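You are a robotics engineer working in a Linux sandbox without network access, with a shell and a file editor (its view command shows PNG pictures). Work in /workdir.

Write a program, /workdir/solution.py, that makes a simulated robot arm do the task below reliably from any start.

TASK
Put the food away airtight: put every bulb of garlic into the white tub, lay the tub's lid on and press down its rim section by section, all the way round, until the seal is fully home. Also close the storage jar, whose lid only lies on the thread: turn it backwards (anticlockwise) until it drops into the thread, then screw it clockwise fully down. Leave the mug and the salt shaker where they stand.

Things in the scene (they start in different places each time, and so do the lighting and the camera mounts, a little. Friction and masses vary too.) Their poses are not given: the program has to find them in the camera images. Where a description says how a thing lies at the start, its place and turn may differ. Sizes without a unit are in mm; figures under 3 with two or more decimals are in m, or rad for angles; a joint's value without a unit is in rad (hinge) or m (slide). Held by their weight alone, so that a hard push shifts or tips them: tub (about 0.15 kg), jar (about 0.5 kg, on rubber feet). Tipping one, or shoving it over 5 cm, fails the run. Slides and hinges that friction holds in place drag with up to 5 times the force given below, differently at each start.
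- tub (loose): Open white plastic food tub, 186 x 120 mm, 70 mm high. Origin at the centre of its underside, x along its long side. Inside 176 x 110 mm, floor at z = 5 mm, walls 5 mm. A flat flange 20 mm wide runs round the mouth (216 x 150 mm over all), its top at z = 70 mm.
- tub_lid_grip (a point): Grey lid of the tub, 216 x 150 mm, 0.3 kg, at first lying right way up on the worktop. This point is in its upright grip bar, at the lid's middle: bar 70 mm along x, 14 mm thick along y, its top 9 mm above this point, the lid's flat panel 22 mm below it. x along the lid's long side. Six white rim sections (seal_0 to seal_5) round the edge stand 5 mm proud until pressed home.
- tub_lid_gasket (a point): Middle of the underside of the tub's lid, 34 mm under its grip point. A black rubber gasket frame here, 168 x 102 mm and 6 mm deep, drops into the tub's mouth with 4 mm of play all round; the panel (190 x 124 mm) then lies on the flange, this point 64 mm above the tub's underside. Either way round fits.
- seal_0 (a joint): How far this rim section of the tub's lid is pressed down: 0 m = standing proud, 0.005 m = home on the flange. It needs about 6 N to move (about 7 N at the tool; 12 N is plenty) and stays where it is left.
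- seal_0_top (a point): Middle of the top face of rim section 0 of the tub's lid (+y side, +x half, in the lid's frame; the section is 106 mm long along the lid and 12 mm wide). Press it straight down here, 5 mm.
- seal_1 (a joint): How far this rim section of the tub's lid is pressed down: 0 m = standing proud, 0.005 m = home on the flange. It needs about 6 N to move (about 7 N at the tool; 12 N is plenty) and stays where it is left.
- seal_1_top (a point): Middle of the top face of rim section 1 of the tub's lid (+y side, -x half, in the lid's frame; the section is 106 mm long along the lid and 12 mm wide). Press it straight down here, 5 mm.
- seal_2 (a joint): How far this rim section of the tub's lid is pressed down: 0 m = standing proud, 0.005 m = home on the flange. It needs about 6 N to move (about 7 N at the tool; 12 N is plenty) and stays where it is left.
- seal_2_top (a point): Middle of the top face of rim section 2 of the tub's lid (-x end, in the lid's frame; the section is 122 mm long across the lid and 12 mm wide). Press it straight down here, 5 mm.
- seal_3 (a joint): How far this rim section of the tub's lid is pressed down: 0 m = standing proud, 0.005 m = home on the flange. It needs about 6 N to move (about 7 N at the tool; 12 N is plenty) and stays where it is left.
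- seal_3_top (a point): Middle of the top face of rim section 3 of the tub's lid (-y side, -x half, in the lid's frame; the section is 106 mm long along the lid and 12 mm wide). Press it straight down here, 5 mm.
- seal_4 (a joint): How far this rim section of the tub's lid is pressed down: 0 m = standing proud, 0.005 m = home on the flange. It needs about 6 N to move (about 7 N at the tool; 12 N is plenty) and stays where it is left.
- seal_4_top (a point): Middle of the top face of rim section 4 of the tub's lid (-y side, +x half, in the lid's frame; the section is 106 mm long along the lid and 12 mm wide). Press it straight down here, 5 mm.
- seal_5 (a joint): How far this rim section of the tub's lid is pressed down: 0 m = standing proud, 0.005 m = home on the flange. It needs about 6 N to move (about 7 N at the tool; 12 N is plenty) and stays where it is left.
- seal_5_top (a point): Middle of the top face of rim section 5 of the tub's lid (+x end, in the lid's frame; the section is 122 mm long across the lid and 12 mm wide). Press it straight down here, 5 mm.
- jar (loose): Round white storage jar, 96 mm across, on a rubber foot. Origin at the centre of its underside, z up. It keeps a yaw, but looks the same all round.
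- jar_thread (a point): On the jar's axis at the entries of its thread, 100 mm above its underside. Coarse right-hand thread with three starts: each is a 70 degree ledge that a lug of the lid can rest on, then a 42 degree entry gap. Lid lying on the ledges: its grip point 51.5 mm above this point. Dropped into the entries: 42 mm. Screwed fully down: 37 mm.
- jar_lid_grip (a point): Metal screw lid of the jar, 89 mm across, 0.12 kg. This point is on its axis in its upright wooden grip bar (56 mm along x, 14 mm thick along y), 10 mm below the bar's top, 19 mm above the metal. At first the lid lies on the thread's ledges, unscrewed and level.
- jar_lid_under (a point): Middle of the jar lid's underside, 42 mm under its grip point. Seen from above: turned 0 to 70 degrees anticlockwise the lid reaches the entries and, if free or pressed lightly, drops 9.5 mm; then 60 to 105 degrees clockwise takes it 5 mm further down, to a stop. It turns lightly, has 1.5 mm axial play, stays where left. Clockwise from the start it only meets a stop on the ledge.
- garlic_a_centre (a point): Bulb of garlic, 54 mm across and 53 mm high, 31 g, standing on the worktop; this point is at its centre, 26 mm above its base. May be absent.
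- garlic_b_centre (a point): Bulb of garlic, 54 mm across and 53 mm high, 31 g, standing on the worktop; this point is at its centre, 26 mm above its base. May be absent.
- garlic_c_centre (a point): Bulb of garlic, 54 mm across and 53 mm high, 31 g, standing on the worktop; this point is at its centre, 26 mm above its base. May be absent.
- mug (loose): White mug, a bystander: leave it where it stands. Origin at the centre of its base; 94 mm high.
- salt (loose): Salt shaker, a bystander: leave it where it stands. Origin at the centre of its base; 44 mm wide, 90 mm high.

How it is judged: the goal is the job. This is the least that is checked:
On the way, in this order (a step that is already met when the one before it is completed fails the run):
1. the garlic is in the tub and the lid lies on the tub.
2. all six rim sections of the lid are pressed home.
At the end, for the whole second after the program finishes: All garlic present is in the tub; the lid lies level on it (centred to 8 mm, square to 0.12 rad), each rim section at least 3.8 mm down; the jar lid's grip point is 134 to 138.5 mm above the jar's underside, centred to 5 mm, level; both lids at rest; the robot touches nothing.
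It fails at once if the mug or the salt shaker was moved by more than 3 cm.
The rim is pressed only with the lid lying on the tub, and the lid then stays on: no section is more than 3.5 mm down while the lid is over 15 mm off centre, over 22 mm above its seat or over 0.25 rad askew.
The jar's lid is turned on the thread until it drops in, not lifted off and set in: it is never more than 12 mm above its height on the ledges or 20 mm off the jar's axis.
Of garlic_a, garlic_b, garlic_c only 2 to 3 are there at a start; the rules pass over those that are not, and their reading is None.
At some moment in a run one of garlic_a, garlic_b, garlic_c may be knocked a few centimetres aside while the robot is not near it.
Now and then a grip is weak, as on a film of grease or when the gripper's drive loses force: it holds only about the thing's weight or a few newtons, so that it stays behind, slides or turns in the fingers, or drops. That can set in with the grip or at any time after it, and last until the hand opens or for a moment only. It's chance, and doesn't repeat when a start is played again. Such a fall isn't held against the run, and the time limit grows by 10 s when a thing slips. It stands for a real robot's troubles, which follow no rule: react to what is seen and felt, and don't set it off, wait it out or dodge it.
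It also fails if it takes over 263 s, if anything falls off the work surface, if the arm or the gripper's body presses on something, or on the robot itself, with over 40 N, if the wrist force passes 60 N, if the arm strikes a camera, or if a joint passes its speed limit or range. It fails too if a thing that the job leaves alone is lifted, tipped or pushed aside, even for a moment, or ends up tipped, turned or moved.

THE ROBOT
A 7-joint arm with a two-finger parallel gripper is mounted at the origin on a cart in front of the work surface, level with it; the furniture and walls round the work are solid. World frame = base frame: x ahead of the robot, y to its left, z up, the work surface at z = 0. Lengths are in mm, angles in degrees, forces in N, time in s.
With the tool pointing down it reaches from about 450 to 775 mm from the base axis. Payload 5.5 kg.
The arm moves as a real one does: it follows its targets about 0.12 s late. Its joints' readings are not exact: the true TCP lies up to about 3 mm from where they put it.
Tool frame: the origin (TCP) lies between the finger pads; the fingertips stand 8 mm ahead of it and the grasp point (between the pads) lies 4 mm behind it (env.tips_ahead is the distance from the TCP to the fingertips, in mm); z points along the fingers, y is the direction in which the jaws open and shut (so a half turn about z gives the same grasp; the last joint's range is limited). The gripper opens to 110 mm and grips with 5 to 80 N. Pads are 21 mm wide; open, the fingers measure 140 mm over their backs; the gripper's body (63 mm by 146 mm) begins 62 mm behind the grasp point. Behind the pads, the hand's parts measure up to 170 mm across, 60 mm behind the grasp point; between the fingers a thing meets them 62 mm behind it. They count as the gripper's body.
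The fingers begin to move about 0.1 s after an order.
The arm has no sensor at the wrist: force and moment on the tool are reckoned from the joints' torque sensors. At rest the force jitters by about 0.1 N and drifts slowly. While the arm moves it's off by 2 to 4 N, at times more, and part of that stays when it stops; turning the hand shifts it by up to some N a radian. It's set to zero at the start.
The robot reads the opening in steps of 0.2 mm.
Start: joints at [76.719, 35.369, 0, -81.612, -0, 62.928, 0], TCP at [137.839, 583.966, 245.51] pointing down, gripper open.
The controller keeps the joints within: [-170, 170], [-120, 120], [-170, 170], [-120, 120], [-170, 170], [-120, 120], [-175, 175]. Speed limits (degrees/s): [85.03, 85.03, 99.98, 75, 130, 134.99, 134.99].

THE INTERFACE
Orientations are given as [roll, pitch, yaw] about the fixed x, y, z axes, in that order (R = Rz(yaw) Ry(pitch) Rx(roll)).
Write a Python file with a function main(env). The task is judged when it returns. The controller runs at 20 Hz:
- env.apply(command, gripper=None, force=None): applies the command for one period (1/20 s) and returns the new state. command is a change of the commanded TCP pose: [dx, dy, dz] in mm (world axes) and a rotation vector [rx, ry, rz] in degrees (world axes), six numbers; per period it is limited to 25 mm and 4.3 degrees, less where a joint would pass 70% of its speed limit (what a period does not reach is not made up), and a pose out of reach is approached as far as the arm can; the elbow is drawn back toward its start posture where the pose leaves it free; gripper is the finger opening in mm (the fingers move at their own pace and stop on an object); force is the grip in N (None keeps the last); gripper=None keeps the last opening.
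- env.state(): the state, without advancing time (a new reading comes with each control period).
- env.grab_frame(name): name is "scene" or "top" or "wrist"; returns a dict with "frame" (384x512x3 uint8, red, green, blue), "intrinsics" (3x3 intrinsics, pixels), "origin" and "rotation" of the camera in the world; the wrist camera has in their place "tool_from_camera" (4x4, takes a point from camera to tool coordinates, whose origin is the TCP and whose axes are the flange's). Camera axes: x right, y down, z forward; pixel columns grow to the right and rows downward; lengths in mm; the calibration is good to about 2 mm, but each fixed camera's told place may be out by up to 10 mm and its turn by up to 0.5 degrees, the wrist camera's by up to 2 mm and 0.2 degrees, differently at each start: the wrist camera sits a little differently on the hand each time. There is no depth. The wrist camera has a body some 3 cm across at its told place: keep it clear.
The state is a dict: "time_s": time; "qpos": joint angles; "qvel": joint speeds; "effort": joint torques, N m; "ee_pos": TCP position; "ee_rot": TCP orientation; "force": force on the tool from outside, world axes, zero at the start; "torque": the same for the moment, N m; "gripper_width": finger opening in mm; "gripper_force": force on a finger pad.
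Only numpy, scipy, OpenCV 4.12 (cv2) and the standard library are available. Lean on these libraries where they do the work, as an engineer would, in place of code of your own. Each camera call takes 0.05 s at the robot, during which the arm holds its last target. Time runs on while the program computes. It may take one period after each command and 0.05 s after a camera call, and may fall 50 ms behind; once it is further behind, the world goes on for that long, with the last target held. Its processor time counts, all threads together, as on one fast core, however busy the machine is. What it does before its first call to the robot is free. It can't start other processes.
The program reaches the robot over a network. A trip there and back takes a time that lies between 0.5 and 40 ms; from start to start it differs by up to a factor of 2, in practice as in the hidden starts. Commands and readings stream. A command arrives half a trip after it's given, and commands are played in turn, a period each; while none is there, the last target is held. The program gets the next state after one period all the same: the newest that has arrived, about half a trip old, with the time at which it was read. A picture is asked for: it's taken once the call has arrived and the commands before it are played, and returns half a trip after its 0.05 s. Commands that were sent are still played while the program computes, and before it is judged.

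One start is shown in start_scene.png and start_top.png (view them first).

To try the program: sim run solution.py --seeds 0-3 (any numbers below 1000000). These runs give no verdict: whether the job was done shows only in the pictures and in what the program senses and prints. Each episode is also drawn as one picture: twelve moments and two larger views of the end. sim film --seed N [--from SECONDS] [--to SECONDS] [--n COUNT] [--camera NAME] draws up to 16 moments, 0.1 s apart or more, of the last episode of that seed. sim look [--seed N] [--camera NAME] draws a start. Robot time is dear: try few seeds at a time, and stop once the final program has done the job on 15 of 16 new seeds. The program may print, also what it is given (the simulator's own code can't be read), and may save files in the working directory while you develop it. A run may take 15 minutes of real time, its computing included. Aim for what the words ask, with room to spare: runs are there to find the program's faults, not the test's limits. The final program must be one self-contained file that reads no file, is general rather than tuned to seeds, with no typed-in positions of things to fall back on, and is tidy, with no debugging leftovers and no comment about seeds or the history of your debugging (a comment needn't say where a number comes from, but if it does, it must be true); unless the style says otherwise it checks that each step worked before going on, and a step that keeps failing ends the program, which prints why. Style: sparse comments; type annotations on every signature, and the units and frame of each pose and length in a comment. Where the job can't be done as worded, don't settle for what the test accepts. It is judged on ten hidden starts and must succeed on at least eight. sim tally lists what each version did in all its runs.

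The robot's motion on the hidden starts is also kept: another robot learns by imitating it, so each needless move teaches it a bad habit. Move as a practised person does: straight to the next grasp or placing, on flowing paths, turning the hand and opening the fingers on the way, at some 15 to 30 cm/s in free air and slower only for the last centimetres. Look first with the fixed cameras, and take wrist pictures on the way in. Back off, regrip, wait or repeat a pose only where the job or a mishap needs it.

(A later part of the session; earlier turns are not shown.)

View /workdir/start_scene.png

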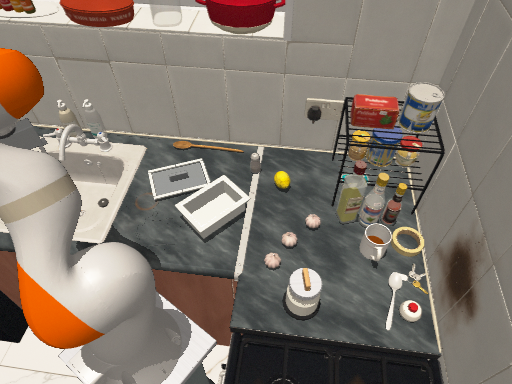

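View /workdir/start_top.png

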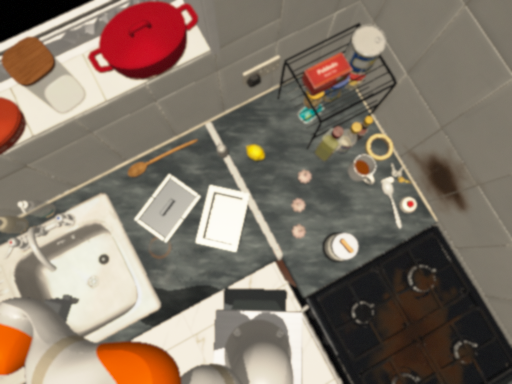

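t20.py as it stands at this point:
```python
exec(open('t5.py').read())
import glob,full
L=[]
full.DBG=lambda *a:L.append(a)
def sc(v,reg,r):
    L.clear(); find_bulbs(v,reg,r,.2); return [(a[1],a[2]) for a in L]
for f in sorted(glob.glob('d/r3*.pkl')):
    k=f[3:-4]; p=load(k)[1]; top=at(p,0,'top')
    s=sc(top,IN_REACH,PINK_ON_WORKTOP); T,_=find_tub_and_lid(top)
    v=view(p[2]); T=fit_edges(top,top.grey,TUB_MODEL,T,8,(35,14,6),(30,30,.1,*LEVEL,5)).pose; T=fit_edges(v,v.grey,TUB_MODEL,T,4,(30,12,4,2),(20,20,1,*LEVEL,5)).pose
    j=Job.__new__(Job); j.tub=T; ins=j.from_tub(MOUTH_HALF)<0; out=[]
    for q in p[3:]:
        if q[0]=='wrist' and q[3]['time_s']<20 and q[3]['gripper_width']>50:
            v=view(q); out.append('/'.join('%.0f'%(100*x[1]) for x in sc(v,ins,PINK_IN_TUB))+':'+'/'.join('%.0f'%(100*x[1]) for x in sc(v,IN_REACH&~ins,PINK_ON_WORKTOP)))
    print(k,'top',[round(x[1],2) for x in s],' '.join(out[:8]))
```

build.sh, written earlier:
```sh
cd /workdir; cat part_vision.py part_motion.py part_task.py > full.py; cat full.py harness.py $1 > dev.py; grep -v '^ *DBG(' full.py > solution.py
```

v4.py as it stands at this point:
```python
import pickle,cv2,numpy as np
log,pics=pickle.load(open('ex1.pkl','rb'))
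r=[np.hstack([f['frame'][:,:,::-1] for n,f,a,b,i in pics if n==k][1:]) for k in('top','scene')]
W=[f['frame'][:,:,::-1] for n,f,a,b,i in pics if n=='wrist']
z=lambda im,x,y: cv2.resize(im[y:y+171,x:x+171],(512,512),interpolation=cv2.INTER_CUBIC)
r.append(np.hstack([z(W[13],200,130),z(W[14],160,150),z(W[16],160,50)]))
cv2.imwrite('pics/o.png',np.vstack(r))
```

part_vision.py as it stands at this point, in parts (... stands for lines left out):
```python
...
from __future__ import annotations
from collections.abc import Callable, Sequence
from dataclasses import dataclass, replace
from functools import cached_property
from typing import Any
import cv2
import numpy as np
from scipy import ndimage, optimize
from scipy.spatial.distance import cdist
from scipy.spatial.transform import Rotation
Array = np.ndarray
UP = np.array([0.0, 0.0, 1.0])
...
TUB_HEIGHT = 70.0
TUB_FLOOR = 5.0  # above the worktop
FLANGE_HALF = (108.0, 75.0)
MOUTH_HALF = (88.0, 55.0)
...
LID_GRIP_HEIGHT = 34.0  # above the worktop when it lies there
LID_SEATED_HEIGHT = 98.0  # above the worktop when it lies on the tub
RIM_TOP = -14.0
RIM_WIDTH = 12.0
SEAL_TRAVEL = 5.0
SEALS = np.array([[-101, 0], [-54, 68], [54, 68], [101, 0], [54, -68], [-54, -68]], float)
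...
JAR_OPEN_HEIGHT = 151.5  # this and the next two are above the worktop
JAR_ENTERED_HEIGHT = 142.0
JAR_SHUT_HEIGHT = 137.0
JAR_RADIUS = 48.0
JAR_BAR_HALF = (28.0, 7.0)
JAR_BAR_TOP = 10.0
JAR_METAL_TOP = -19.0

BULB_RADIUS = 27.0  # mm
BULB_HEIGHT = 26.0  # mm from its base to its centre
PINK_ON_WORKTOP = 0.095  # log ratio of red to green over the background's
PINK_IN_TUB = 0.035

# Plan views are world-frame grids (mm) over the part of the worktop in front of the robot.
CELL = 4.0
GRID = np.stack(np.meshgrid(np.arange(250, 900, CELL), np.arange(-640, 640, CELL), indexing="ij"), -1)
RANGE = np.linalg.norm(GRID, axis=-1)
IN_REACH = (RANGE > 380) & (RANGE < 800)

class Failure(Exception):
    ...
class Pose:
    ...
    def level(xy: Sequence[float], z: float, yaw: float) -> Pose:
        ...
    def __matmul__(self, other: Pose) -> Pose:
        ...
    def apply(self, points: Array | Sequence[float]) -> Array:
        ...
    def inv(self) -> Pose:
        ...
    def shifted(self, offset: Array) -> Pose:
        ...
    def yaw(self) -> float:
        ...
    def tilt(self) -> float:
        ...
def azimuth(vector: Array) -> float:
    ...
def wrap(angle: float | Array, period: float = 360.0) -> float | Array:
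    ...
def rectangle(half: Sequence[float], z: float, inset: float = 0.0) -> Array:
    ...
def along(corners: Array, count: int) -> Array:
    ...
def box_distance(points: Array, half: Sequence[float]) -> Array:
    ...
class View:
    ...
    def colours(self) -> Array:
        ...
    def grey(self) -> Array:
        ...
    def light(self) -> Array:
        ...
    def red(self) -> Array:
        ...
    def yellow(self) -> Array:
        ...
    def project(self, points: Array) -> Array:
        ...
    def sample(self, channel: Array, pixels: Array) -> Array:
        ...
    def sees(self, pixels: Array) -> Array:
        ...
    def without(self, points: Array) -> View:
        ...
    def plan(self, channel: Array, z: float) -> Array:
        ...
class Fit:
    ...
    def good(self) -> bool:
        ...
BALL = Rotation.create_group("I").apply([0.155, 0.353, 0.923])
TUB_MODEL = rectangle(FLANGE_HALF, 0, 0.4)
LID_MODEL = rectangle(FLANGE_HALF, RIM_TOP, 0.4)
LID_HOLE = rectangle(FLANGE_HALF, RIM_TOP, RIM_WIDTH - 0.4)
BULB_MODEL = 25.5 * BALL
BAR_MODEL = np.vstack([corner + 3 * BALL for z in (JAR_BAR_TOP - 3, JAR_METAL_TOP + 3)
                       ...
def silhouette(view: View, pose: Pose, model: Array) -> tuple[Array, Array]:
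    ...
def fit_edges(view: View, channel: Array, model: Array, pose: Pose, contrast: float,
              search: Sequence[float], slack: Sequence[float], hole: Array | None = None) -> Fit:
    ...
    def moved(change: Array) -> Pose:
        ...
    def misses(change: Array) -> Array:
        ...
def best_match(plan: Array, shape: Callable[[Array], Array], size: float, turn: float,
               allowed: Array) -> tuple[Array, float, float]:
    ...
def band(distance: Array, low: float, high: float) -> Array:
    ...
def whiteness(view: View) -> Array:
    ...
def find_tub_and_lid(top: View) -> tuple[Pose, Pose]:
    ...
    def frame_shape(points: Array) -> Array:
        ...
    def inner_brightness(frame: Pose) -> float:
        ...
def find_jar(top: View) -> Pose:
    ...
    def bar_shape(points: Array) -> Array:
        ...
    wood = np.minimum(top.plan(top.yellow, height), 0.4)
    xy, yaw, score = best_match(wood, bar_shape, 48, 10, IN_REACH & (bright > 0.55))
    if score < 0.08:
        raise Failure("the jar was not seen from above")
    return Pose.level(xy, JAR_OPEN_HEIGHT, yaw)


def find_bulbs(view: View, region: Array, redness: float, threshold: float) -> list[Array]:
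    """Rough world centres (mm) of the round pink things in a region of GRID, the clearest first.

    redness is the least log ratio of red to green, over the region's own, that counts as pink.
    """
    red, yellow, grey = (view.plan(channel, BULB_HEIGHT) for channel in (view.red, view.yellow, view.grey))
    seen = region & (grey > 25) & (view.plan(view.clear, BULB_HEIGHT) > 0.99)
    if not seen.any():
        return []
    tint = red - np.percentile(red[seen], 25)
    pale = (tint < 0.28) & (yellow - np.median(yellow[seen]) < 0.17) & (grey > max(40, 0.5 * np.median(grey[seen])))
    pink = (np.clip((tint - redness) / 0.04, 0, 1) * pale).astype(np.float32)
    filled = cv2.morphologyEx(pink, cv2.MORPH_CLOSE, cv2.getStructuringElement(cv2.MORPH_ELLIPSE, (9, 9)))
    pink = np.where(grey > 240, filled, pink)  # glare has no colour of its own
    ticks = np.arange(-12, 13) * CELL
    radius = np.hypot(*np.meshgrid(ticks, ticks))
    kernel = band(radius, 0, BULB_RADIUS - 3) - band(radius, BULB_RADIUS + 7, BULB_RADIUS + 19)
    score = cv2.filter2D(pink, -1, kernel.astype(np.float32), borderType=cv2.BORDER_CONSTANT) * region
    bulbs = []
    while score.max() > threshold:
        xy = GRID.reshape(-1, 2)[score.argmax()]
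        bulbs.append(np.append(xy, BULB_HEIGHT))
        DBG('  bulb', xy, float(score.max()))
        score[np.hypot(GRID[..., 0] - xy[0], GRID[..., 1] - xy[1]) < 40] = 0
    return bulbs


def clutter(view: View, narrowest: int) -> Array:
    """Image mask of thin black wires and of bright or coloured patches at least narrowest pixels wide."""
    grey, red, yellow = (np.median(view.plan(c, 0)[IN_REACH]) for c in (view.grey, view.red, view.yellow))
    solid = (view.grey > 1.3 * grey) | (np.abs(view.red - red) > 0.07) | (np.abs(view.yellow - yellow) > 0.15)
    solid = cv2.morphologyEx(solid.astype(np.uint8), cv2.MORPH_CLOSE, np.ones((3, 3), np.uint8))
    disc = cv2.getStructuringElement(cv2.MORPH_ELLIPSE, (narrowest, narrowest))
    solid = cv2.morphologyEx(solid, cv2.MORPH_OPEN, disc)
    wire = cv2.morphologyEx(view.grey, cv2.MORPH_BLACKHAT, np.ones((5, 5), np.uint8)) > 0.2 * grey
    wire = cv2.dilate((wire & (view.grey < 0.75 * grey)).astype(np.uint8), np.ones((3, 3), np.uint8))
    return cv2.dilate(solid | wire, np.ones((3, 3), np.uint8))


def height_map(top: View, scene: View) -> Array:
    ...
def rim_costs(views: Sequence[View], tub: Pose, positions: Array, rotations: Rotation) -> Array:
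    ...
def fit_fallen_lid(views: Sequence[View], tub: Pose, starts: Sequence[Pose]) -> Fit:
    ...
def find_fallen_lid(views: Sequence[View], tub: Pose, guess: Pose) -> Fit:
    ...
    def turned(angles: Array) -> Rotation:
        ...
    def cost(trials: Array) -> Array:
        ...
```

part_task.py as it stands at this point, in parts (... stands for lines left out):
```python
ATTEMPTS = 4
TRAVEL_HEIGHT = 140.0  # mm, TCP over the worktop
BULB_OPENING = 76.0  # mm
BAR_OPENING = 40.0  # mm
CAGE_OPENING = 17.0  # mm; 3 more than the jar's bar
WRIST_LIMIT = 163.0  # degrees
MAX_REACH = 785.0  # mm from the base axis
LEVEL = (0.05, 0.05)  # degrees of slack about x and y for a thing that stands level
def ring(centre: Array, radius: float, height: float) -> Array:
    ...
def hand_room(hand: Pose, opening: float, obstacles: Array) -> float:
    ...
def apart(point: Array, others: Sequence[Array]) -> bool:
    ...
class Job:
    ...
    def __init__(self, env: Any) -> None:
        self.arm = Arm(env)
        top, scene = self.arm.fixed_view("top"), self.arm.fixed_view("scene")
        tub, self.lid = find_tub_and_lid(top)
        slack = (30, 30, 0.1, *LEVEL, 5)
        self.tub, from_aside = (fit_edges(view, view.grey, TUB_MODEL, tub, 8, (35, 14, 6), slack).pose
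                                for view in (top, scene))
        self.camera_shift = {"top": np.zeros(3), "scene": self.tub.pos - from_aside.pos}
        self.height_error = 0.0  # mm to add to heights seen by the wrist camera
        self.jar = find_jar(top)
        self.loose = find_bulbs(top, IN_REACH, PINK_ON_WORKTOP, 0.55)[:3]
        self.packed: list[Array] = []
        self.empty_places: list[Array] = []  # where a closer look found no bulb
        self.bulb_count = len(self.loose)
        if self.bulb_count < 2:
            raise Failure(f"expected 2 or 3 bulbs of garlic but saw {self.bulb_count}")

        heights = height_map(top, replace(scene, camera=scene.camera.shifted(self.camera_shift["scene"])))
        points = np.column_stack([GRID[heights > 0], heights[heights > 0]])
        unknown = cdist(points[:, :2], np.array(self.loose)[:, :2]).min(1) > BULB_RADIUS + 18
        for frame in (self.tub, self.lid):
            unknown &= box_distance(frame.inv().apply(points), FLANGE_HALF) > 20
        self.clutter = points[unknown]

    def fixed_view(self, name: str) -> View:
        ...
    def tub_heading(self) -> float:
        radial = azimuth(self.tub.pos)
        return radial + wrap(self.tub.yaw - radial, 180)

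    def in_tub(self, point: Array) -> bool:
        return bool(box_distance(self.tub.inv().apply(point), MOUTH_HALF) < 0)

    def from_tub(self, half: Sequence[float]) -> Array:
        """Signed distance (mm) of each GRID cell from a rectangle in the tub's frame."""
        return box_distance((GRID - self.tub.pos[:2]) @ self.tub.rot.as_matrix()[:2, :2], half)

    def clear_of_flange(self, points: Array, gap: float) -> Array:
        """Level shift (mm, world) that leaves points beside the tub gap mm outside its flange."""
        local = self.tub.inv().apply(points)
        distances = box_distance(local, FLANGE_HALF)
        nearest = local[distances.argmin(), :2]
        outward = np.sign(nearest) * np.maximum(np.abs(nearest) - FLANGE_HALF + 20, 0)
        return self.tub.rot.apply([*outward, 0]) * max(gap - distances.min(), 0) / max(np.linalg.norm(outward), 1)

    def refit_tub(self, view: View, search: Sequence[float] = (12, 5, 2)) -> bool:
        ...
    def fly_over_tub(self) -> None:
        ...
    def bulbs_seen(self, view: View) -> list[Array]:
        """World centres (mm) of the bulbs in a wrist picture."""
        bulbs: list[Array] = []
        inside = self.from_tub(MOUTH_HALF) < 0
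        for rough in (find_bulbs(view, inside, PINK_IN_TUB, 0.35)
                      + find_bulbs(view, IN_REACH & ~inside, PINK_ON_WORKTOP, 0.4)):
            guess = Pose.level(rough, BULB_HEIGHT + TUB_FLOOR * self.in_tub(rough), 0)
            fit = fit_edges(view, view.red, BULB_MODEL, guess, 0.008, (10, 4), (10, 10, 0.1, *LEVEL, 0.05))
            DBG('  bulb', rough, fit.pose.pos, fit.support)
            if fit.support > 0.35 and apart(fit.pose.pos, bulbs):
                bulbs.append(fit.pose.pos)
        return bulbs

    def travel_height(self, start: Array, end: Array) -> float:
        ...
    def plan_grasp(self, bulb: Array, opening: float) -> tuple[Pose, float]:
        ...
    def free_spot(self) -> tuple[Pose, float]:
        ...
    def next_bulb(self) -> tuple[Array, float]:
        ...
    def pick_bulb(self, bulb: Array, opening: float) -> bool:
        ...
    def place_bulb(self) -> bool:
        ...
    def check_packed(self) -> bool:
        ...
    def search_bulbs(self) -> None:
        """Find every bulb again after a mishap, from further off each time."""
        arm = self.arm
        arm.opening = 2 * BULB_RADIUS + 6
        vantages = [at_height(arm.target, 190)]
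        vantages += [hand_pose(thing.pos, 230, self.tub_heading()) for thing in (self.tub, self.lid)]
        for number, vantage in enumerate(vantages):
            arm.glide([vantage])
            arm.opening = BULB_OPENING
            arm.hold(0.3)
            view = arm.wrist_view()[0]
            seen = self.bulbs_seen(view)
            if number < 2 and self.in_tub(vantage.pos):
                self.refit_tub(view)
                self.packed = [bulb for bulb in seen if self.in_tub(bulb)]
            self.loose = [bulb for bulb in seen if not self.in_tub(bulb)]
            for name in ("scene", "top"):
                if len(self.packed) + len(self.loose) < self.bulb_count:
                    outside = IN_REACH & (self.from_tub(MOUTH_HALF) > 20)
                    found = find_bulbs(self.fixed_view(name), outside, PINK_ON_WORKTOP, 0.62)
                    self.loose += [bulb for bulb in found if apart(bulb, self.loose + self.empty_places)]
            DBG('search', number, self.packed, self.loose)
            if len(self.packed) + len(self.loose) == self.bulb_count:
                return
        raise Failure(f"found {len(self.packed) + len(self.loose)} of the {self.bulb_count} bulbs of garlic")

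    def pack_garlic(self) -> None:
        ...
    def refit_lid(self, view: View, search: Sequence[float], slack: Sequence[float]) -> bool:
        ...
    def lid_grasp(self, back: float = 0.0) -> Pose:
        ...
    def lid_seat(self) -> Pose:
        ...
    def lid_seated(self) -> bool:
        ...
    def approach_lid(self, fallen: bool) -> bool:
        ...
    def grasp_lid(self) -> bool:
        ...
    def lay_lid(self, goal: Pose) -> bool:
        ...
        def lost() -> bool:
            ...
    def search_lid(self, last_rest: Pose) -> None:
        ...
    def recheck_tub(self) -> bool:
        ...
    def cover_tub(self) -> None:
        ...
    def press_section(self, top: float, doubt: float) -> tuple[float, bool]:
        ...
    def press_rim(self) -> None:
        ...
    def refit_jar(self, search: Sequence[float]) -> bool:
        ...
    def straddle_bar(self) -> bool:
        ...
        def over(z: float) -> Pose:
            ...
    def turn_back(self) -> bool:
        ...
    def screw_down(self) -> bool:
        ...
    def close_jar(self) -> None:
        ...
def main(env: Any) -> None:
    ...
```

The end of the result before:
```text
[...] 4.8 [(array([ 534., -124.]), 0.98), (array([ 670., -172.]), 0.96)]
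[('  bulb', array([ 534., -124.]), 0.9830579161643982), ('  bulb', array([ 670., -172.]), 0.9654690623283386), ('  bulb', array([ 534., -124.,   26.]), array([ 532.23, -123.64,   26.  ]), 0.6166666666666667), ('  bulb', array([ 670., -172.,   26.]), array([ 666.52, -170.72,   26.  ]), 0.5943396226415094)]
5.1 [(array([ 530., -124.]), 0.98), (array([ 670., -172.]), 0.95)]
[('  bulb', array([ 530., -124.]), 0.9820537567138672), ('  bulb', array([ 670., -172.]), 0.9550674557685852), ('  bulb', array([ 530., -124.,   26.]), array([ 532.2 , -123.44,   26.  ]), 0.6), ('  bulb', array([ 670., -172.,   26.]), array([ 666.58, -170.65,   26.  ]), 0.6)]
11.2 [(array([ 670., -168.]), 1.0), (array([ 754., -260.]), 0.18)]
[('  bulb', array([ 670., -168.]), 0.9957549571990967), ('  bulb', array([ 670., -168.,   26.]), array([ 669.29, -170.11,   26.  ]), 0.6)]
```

```bash
cd /workdir; cat > t21.py <<'E'
exec(open('t5.py').read())
ims=[]
for k,t in [('3386_276',8.4),('3386_276',13.6),('3531_467',14.3),('3531_467',18.6),('3274_387',8.2),('3274_387',19.2),('3399_368',15.7),('3321_430',28.9)]:
    v=at(load(k)[1],t); w=v.grey>235
    print(k,t,np.median(v.image[w],0) if w.any() else '')
    ims.append(np.vstack([v.image[...,::-1],cv2.applyColorMap(np.clip((v.red+.1)*255/.4,0,255).astype(np.uint8),cv2.COLORMAP_JET)]))
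cv2.imwrite('pics/o.png',np.vstack([np.hstack(ims[:4]),np.hstack(ims[4:])]))
E
python3 t21.py
```

View /workdir/pics/o.png

```text
3386_276 8.4 
3386_276 13.6 
3531_467 14.3 
3531_467 18.6 
3274_387 8.2 
3274_387 19.2 
3399_368 15.7 [236. 239. 233.]
3321_430 28.9
```

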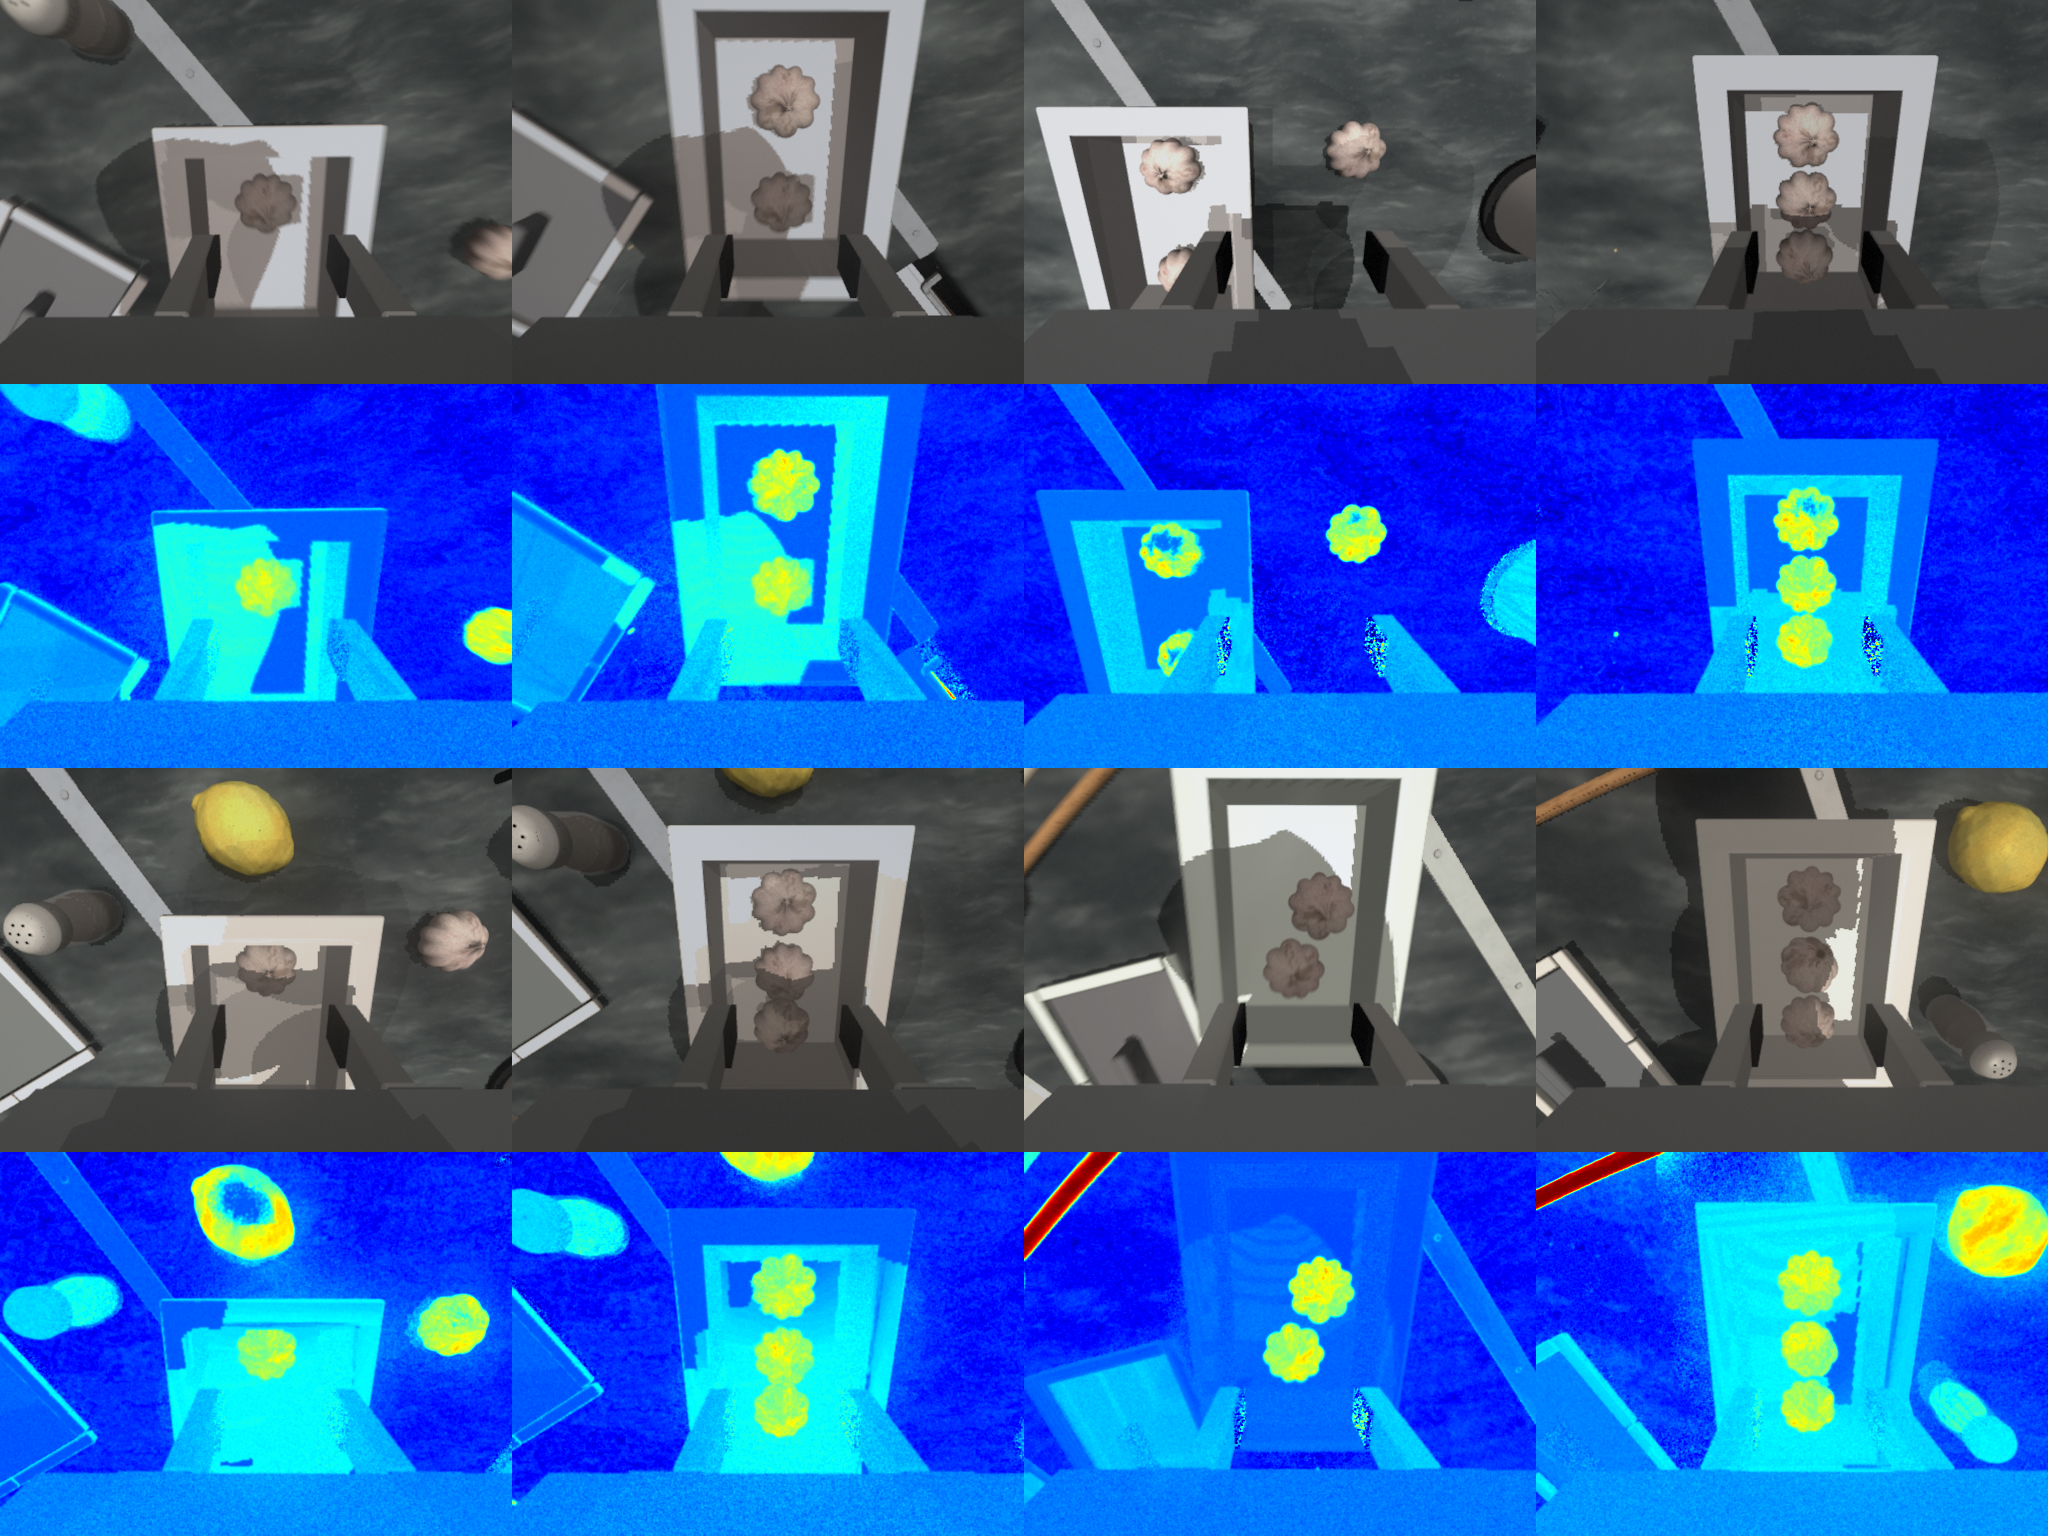

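```bash
cd /workdir; python3 - <<'E'
s=open('part_vision.py').read()
old=s[s.index("def find_bulbs"):s.index("def clutter")]
new='''def find_bulbs(view: View, threshold: float) -> list[Array]:
    """Rough world centres (mm) of the round pink things that score over threshold (0 to 1), the clearest first."""
    red, yellow, grey = (view.plan(channel, BULB_HEIGHT) for channel in (view.red, view.yellow, view.grey))
    seen = IN_REACH & (grey > 25) & (view.plan(view.clear, BULB_HEIGHT) > 0.99)
    if not seen.any():
        return []
    tint = red - np.percentile(red[seen], 25)
    pale = (tint < 0.28) & (yellow - np.median(yellow[seen]) < 0.17) & (grey > max(40, 0.5 * np.median(grey[seen])))
    glare = grey > 2.2 * np.percentile(grey[seen], 35)
    ticks = np.arange(-12, 13) * CELL
    radius = np.hypot(*np.meshgrid(ticks, ticks))
    kernel = band(radius, 0, BULB_RADIUS - 3) - band(radius, BULB_RADIUS + 7, BULB_RADIUS + 19)
    score = np.zeros(tint.shape)
    # Warm light tints white things too, so several bounds on pink are tried.
    for least in (0.09, 0.11, 0.13):
        pink = (np.clip((tint - least) / 0.03, 0, 1) * pale).astype(np.float32)
        filled = cv2.morphologyEx(pink, cv2.MORPH_CLOSE, cv2.getStructuringElement(cv2.MORPH_ELLIPSE, (9, 9)))
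        response = cv2.filter2D(np.where(glare, filled, pink), -1, kernel, borderType=cv2.BORDER_CONSTANT)
        score = np.maximum(score, response * IN_REACH)
    bulbs = []
    while score.max() > threshold:
        xy = GRID.reshape(-1, 2)[score.argmax()]
        bulbs.append(np.append(xy, BULB_HEIGHT))
        DBG('  bulb', xy, float(score.max()))
        score[np.hypot(GRID[..., 0] - xy[0], GRID[..., 1] - xy[1]) < 40] = 0
    return bulbs


'''
s=s.replace(old,new).replace("PINK_ON_WORKTOP = 0.095  # log ratio of red to green over the background's\nPINK_IN_TUB = 0.035\n","")
open('part_vision.py','w').write(s)
def rep(f,pairs):
    s=open(f).read()
    for a,b in pairs:
        assert s.count(a)==1,(f,a,s.count(a))
        s=s.replace(a,b)
    open(f,'w').write(s)
s=open('part_task.py').read()
rep('part_task.py',[("find_bulbs(top, IN_REACH, PINK_ON_WORKTOP, 0.55)","find_bulbs(top, 0.65)"),
(s[s.index("    def from_tub"):s.index("    def clear_of_flange")],""),
(s[s.index("        inside = self.from_tub"):s.index("            guess = Pose.level(rough")],"        for rough in find_bulbs(view, 0.42):\n"),
(s[s.index("                    outside = IN_REACH &"):s.index("            DBG('search'")],'''                    self.loose += [bulb for bulb in find_bulbs(self.fixed_view(name), 0.65)
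                                   if not self.in_tub(bulb) and apart(bulb, self.loose + self.empty_places)]
''')])
E
sh build.sh; cat > t20.py <<'E'
exec(open('t5.py').read())
import glob,full,time
L=[]
full.DBG=lambda *a:L.append(a)
def sc(v,t=.25):
    L.clear(); find_bulbs(v,t); return [(a[1],a[2]) for a in L]
for f in sorted(glob.glob('d/r3*.pkl')):
    k=f[3:-4]; p=load(k)[1]; top=at(p,0,'top')
    s=sc(top); s2=sc(at(p,0,'scene')); T,_=find_tub_and_lid(top)
    v=view(p[2]); T=fit_edges(top,top.grey,TUB_MODEL,T,8,(35,14,6),(30,30,.1,*LEVEL,5)).pose; T=fit_edges(v,v.grey,TUB_MODEL,T,4,(30,12,4,2),(20,20,1,*LEVEL,5)).pose
    j=Job.__new__(Job); j.tub=T; out=[]
    for q in p[3:]:
        if q[0]=='wrist' and q[3]['time_s']<20 and q[3]['gripper_width']>50:
            v=view(q); r=sc(v); out.append('/'.join('%.0f'%(100*x[1]) for x in r if j.in_tub([*x[0],26]))+':'+'/'.join('%.0f'%(100*x[1]) for x in r if not j.in_tub([*x[0],26])))
    print(k,'top',[round(x[1],2) for x in s][:4],'sc',[round(x[1],2) for x in s2][:4],' '.join(out[:8]))
t=time.process_time(); sc(view(p[3])); print(time.process_time()-t)
E
python3 t20.py
```

```text
3274_387 top [1.0, 1.0, 1.0, 0.33] sc [1.0, 1.0, 1.0, 0.63] :100/100/99 99:100 97:100 99/99:98 98:100 87/84/72:
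3285_313 top [1.0, 1.0, 0.49, 0.32] sc [1.0, 1.0, 0.26] :100 99: :98 100/100:
3316_421 top [1.0, 1.0, 1.0, 0.56] sc [1.0, 1.0, 1.0, 0.56] :100/100 99:100/100 100:100/100 100/100: 100/97:100 85/83/69: 85/83/69:
3317_482 top [1.0, 0.99, 0.45, 0.35] sc [1.0, 0.97, 0.69, 0.42] 
3321_430 top [1.0, 1.0, 1.0, 0.46] sc [1.0, 1.0, 1.0] :100/99 :100/100/95 :100/100/96 98: :99/95 99/98:55 99/98:68
3329_437 top [0.99, 0.99, 0.99] sc [1.0, 1.0, 1.0, 0.6] :95/81/39
3330_411 top [1.0, 1.0, 1.0, 0.4] sc [1.0, 1.0, 1.0, 0.71] :99/48/35
3354_364 top [1.0, 1.0, 1.0, 0.43] sc [1.0, 1.0, 1.0] :100/99 99:100/100 93:100/76/25 98/98: 100/99:100/28 98/90/84: 98/88/85:
3386_276 top [0.98, 0.97, 0.27] sc [1.0, 1.0, 0.7, 0.66] 31/30/29:100/33 97:91 93:100 96/94:
3389_259 top [1.0, 1.0, 1.0, 0.29] sc [1.0, 1.0, 1.0, 0.36] :
3392_418 top [1.0, 1.0, 0.63, 0.58] sc [1.0, 1.0, 0.4, 0.3] :100/83 :100/98/27 :100/97/26 100: :100/33 100/99:
3399_368 top [1.0, 1.0, 0.29, 0.27] sc [1.0, 1.0, 0.6, 0.38] :100/99 100: 29:100 91/89:
3440_371 top [1.0, 1.0, 1.0, 0.48] sc [1.0, 1.0, 1.0, 0.47] 
3458_376 top [1.0, 1.0, 0.5, 0.33] sc [1.0, 1.0] :100/82/42/31/31/28/27
3513_532 top [1.0, 1.0, 0.59, 0.38] sc [1.0, 1.0, 0.68, 0.65] :99/73 99: 99:99/33 100/98:
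3531_467 top [0.96, 0.94, 0.92, 0.28] sc [1.0, 1.0, 1.0, 0.52] :100/99 99:100/97 :100/88/36 99/99:84 99/54:100 90/85/73:
3545_534 top [1.0, 1.0, 0.32, 0.28] sc [1.0, 0.95, 0.27, 0.27] :100/46
3566_310 top [1.0, 1.0, 1.0, 0.38] sc [1.0, 1.0, 1.0, 0.61] :100/100/34 98:100/80 100:99 99:99 96:99 34:99 31:99
3572_442 top [1.0, 1.0, 1.0, 0.32] sc [1.0, 1.0, 1.0, 0.26] :100/100
3588_370 top [1.0, 1.0, 0.5, 0.5] sc [1.0, 1.0, 0.5, 0.33] :100/100
3630_502 top [1.0, 1.0, 0.47, 0.32] sc [1.0, 1.0, 0.6, 0.44] :100/99 :100/100 :100/99 :100/99 :100/99 100: 100:100
0.025229094000000174
```

```bash
cd /workdir; sed -i 's/    glare = grey > 2.2 \* np.percentile(grey\[seen\], 35)/    glare = pale \& (grey > 2.2 * np.percentile(grey[seen], 35))  # has no colour of its own/' part_vision.py; sed -i 's/find_bulbs(top, 0.65)/find_bulbs(top, 0.72)/; s/find_bulbs(self.fixed_view(name), 0.65)/find_bulbs(self.fixed_view(name), 0.72)/' part_task.py; sh build.sh; python3 t20.py; python3 - <<'E'
exec(open('t5.py').read())
import glob,full
L=[]
full.DBG=lambda *a:L.append(a)
for f in sorted(glob.glob('d/r3*.pkl')):
    p=load(f[3:-4])[1]
    for q in p[:2]+p[-2:]:
        L.clear(); find_bulbs(view(q),.5); r=[(*a[1].astype(int).tolist(),round(a[2],2)) for a in L if a[2]<.9]
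        if r: print(f,q[0],round(q[3]['time_s']),r)
E
```

```text
3274_387 top [1.0, 1.0, 1.0, 0.33] sc [1.0, 1.0, 1.0, 0.63] :100/100/99 99:100 97:100 99/99:98 98:100 87/84/72:
3285_313 top [1.0, 1.0, 0.49, 0.32] sc [1.0, 1.0, 0.26] :100 99: :98 100/100:
3316_421 top [1.0, 1.0, 1.0, 0.53] sc [1.0, 1.0, 1.0, 0.56] :100/100 99:100/100 100:100/100 100/100: 100/97:100 85/83/69: 85/83/69:
3317_482 top [1.0, 0.99, 0.45, 0.35] sc [1.0, 0.97, 0.69, 0.42] 
3321_430 top [1.0, 1.0, 1.0, 0.43] sc [1.0, 1.0, 1.0] :100/99 :100/100/95 :100/100/96 98: :99/95 99/98:55 99/98:68
3329_437 top [0.99, 0.99, 0.99] sc [1.0, 1.0, 1.0, 0.6] :95/81/39
3330_411 top [1.0, 1.0, 1.0, 0.4] sc [1.0, 1.0, 1.0, 0.71] :99/48/35
3354_364 top [1.0, 1.0, 1.0, 0.32] sc [1.0, 1.0, 1.0] :100/99 99:100/100 93:100/76/25 98/98: 100/99:100/28 98/90/84: 98/88/85:
3386_276 top [0.98, 0.97, 0.27] sc [1.0, 1.0, 0.7, 0.66] 31/30/29:100/33 97:91 93:100 96/94:
3389_259 top [1.0, 1.0, 1.0, 0.29] sc [1.0, 1.0, 1.0, 0.36] :
3392_418 top [1.0, 1.0, 0.58, 0.31] sc [1.0, 1.0, 0.3, 0.25] :100/83 :100/98/27 :100/97/26 100: :100/33 100/99:
3399_368 top [1.0, 1.0, 0.29, 0.27] sc [1.0, 1.0, 0.6, 0.34] :100/99 100: 29:100 91/89:
3440_371 top [1.0, 1.0, 1.0, 0.45] sc [1.0, 1.0, 1.0, 0.47] 
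3458_376 top [1.0, 1.0, 0.33, 0.26] sc [1.0, 1.0] :100/82/42/31/31/28/27
3513_532 top [1.0, 1.0, 0.59, 0.38] sc [1.0, 1.0, 0.68, 0.65] :99/73 99: 99:99/33 100/98:
3531_467 top [0.96, 0.94, 0.92, 0.28] sc [1.0, 1.0, 1.0, 0.52] :100/99 99:100/97 :100/88/36 99/99:84 99/54:100 90/85/73:
3545_534 top [1.0, 1.0, 0.32, 0.28] sc [1.0, 0.95, 0.27, 0.27] :100/46
3566_310 top [1.0, 1.0, 1.0, 0.37] sc [1.0, 1.0, 1.0, 0.61] :100/100/34 98:100/80 100:99 99:99 96:99 34:99 31:99
3572_442 top [1.0, 1.0, 1.0, 0.32] sc [1.0, 1.0, 1.0, 0.26] :100/100
3588_370 top [1.0, 1.0, 0.5, 0.37] sc [1.0, 1.0, 0.5, 0.33] :100/100
3630_502 top [1.0, 1.0, 0.45, 0.32] sc [1.0, 1.0, 0.6, 0.44] :100/99 :100/100 :100/99 :100/99 :100/99 100: 100:100
0.025812686000000085
d/r3274_387.pkl scene 0 [(686, 168, 0.63), (670, 20, 0.54)]
d/r3274_387.pkl scene 48 [(274, 268, 0.65), (698, 76, 0.64)]
d/r3274_387.pkl top 48 [(430, -304, 0.54), (422, -376, 0.51), (366, -412, 0.5)]
d/r3285_313.pkl top 43 [(502, -340, 0.56), (486, -396, 0.55), (458, -428, 0.54)]
d/r3316_421.pkl top 0 [(542, -560, 0.53)]
d/r3316_421.pkl scene 0 [(670, 172, 0.56)]
d/r3316_421.pkl scene 19 [(586, 72, 0.79), (494, 76, 0.73), (534, 68, 0.66), (270, 548, 0.65), (270, 508, 0.58), (350, 328, 0.55)]
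d/r3316_421.pkl top 19 [(518, 108, 0.6), (542, -560, 0.53)]
d/r3317_482.pkl scene 0 [(262, 616, 0.69)]
d/r3317_482.pkl scene 28 [(718, 88, 0.65), (270, 304, 0.6), (650, -80, 0.55), (550, 420, 0.52), (758, 84, 0.51)]
d/r3317_482.pkl top 28 [(434, -272, 0.57), (386, -368, 0.54), (346, -396, 0.53), (410, -336, 0.5)]
d/r3321_430.pkl scene 29 [(686, 184, 0.86), (630, 176, 0.65), (590, 168, 0.61)]
d/r3321_430.pkl top 29 [(598, 196, 0.55), (578, 268, 0.53), (590, 156, 0.51)]
d/r3329_437.pkl scene 0 [(662, 280, 0.6), (690, 164, 0.55), (690, 108, 0.53), (570, 180, 0.51)]
d/r3329_437.pkl scene 33 [(514, 144, 0.64), (662, 276, 0.62), (318, 552, 0.54), (382, 316, 0.53)]
d/r3329_437.pkl top 33 [(586, 48, 0.54)]
d/r3330_411.pkl scene 0 [(758, 144, 0.71)]
d/r3330_411.pkl scene 9 [(758, 144, 0.71), (286, 612, 0.64), (390, 396, 0.5)]
d/r3330_411.pkl top 9 [(558, 88, 0.51), (578, 180, 0.51)]
d/r3354_364.pkl scene 20 [(586, 148, 0.85), (514, 132, 0.84), (470, 140, 0.77), (270, 484, 0.59), (342, 380, 0.52)]
d/r3386_276.pkl scene 0 [(454, 124, 0.7), (578, 96, 0.66), (678, 144, 0.65), (426, -360, 0.61), (518, 112, 0.57), (578, 40, 0.56), (426, -320, 0.52)]
d/r3386_276.pkl scene 38 [(706, -44, 0.59), (266, 460, 0.57), (766, -52, 0.52)]
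d/r3386_276.pkl top 38 [(270, -500, 0.77)]
d/r3389_259.pkl scene 10 [(270, 456, 0.54)]
d/r3389_259.pkl top 10 [(402, 244, 0.54), (410, 204, 0.5)]
d/r3392_418.pkl top 0 [(550, -568, 0.58)]
d/r3392_418.pkl top 46 [(466, -364, 0.59), (414, -468, 0.55), (462, -412, 0.52)]
d/r3399_368.pkl scene 0 [(754, 188, 0.6)]
d/r3399_368.pkl scene 41 [(270, 308, 0.69), (582, 160, 0.57)]
d/r3399_368.pkl top 41 [(306, -332, 0.53)]
d/r3440_371.pkl scene 29 [(302, 392, 0.62), (274, 344, 0.6), (270, 304, 0.55)]
d/r3440_371.pkl top 29 [(534, -468, 0.59), (550, -424, 0.57), (486, -520, 0.56)]
d/r3458_376.pkl top 17 [(426, -120, 0.59), (554, 108, 0.52)]
d/r3513_532.pkl top 0 [(510, -352, 0.59)]
d/r3513_532.pkl scene 0 [(682, 120, 0.68), (534, -408, 0.65), (530, -360, 0.65)]
d/r3513_532.pkl scene 40 [(522, -400, 0.7), (274, 352, 0.64), (294, 388, 0.63), (522, -360, 0.61), (266, 312, 0.59), (782, -160, 0.57)]
d/r3513_532.pkl top 40 [(274, -572, 0.84), (502, -432, 0.6), (442, -548, 0.57), (402, -568, 0.54), (490, -488, 0.54)]
d/r3531_467.pkl scene 0 [(730, 136, 0.52)]
d/r3531_467.pkl scene 43 [(726, -68, 0.56)]
d/r3531_467.pkl top 43 [(370, -560, 0.66), (442, -368, 0.55)]
d/r3545_534.pkl scene 16 [(662, 448, 0.51), (270, 476, 0.51)]
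d/r3566_310.pkl scene 0 [(702, 116, 0.61)]
d/r3566_310.pkl scene 28 [(586, 52, 0.86), (478, 60, 0.73), (526, 56, 0.73), (358, 340, 0.61), (270, 496, 0.59), (266, 536, 0.52), (262, 584, 0.51)]
d/r3572_442.pkl scene 20 [(270, 424, 0.57)]
d/r3572_442.pkl top 20 [(454, 32, 0.51)]
d/r3588_370.pkl scene 0 [(674, 164, 0.5)]
d/r3588_370.pkl scene 15 [(706, 376, 0.63), (270, 392, 0.58)]
d/r3588_370.pkl top 15 [(534, -116, 0.77), (430, -140, 0.76)]
d/r3630_502.pkl scene 0 [(510, -328, 0.6)]
d/r3630_502.pkl scene 47 [(282, 392, 0.57), (274, 316, 0.57), (510, -328, 0.55), (274, 276, 0.55), (298, 432, 0.53), (798, -56, 0.52)]
d/r3630_502.pkl top 47 [(518, -548, 0.62), (438, -620, 0.61), (482, -436, 0.57), (646, -384, 0.56), (382, -536, 0.55), (274, -576, 0.53), (310, -620, 0.51)]
```

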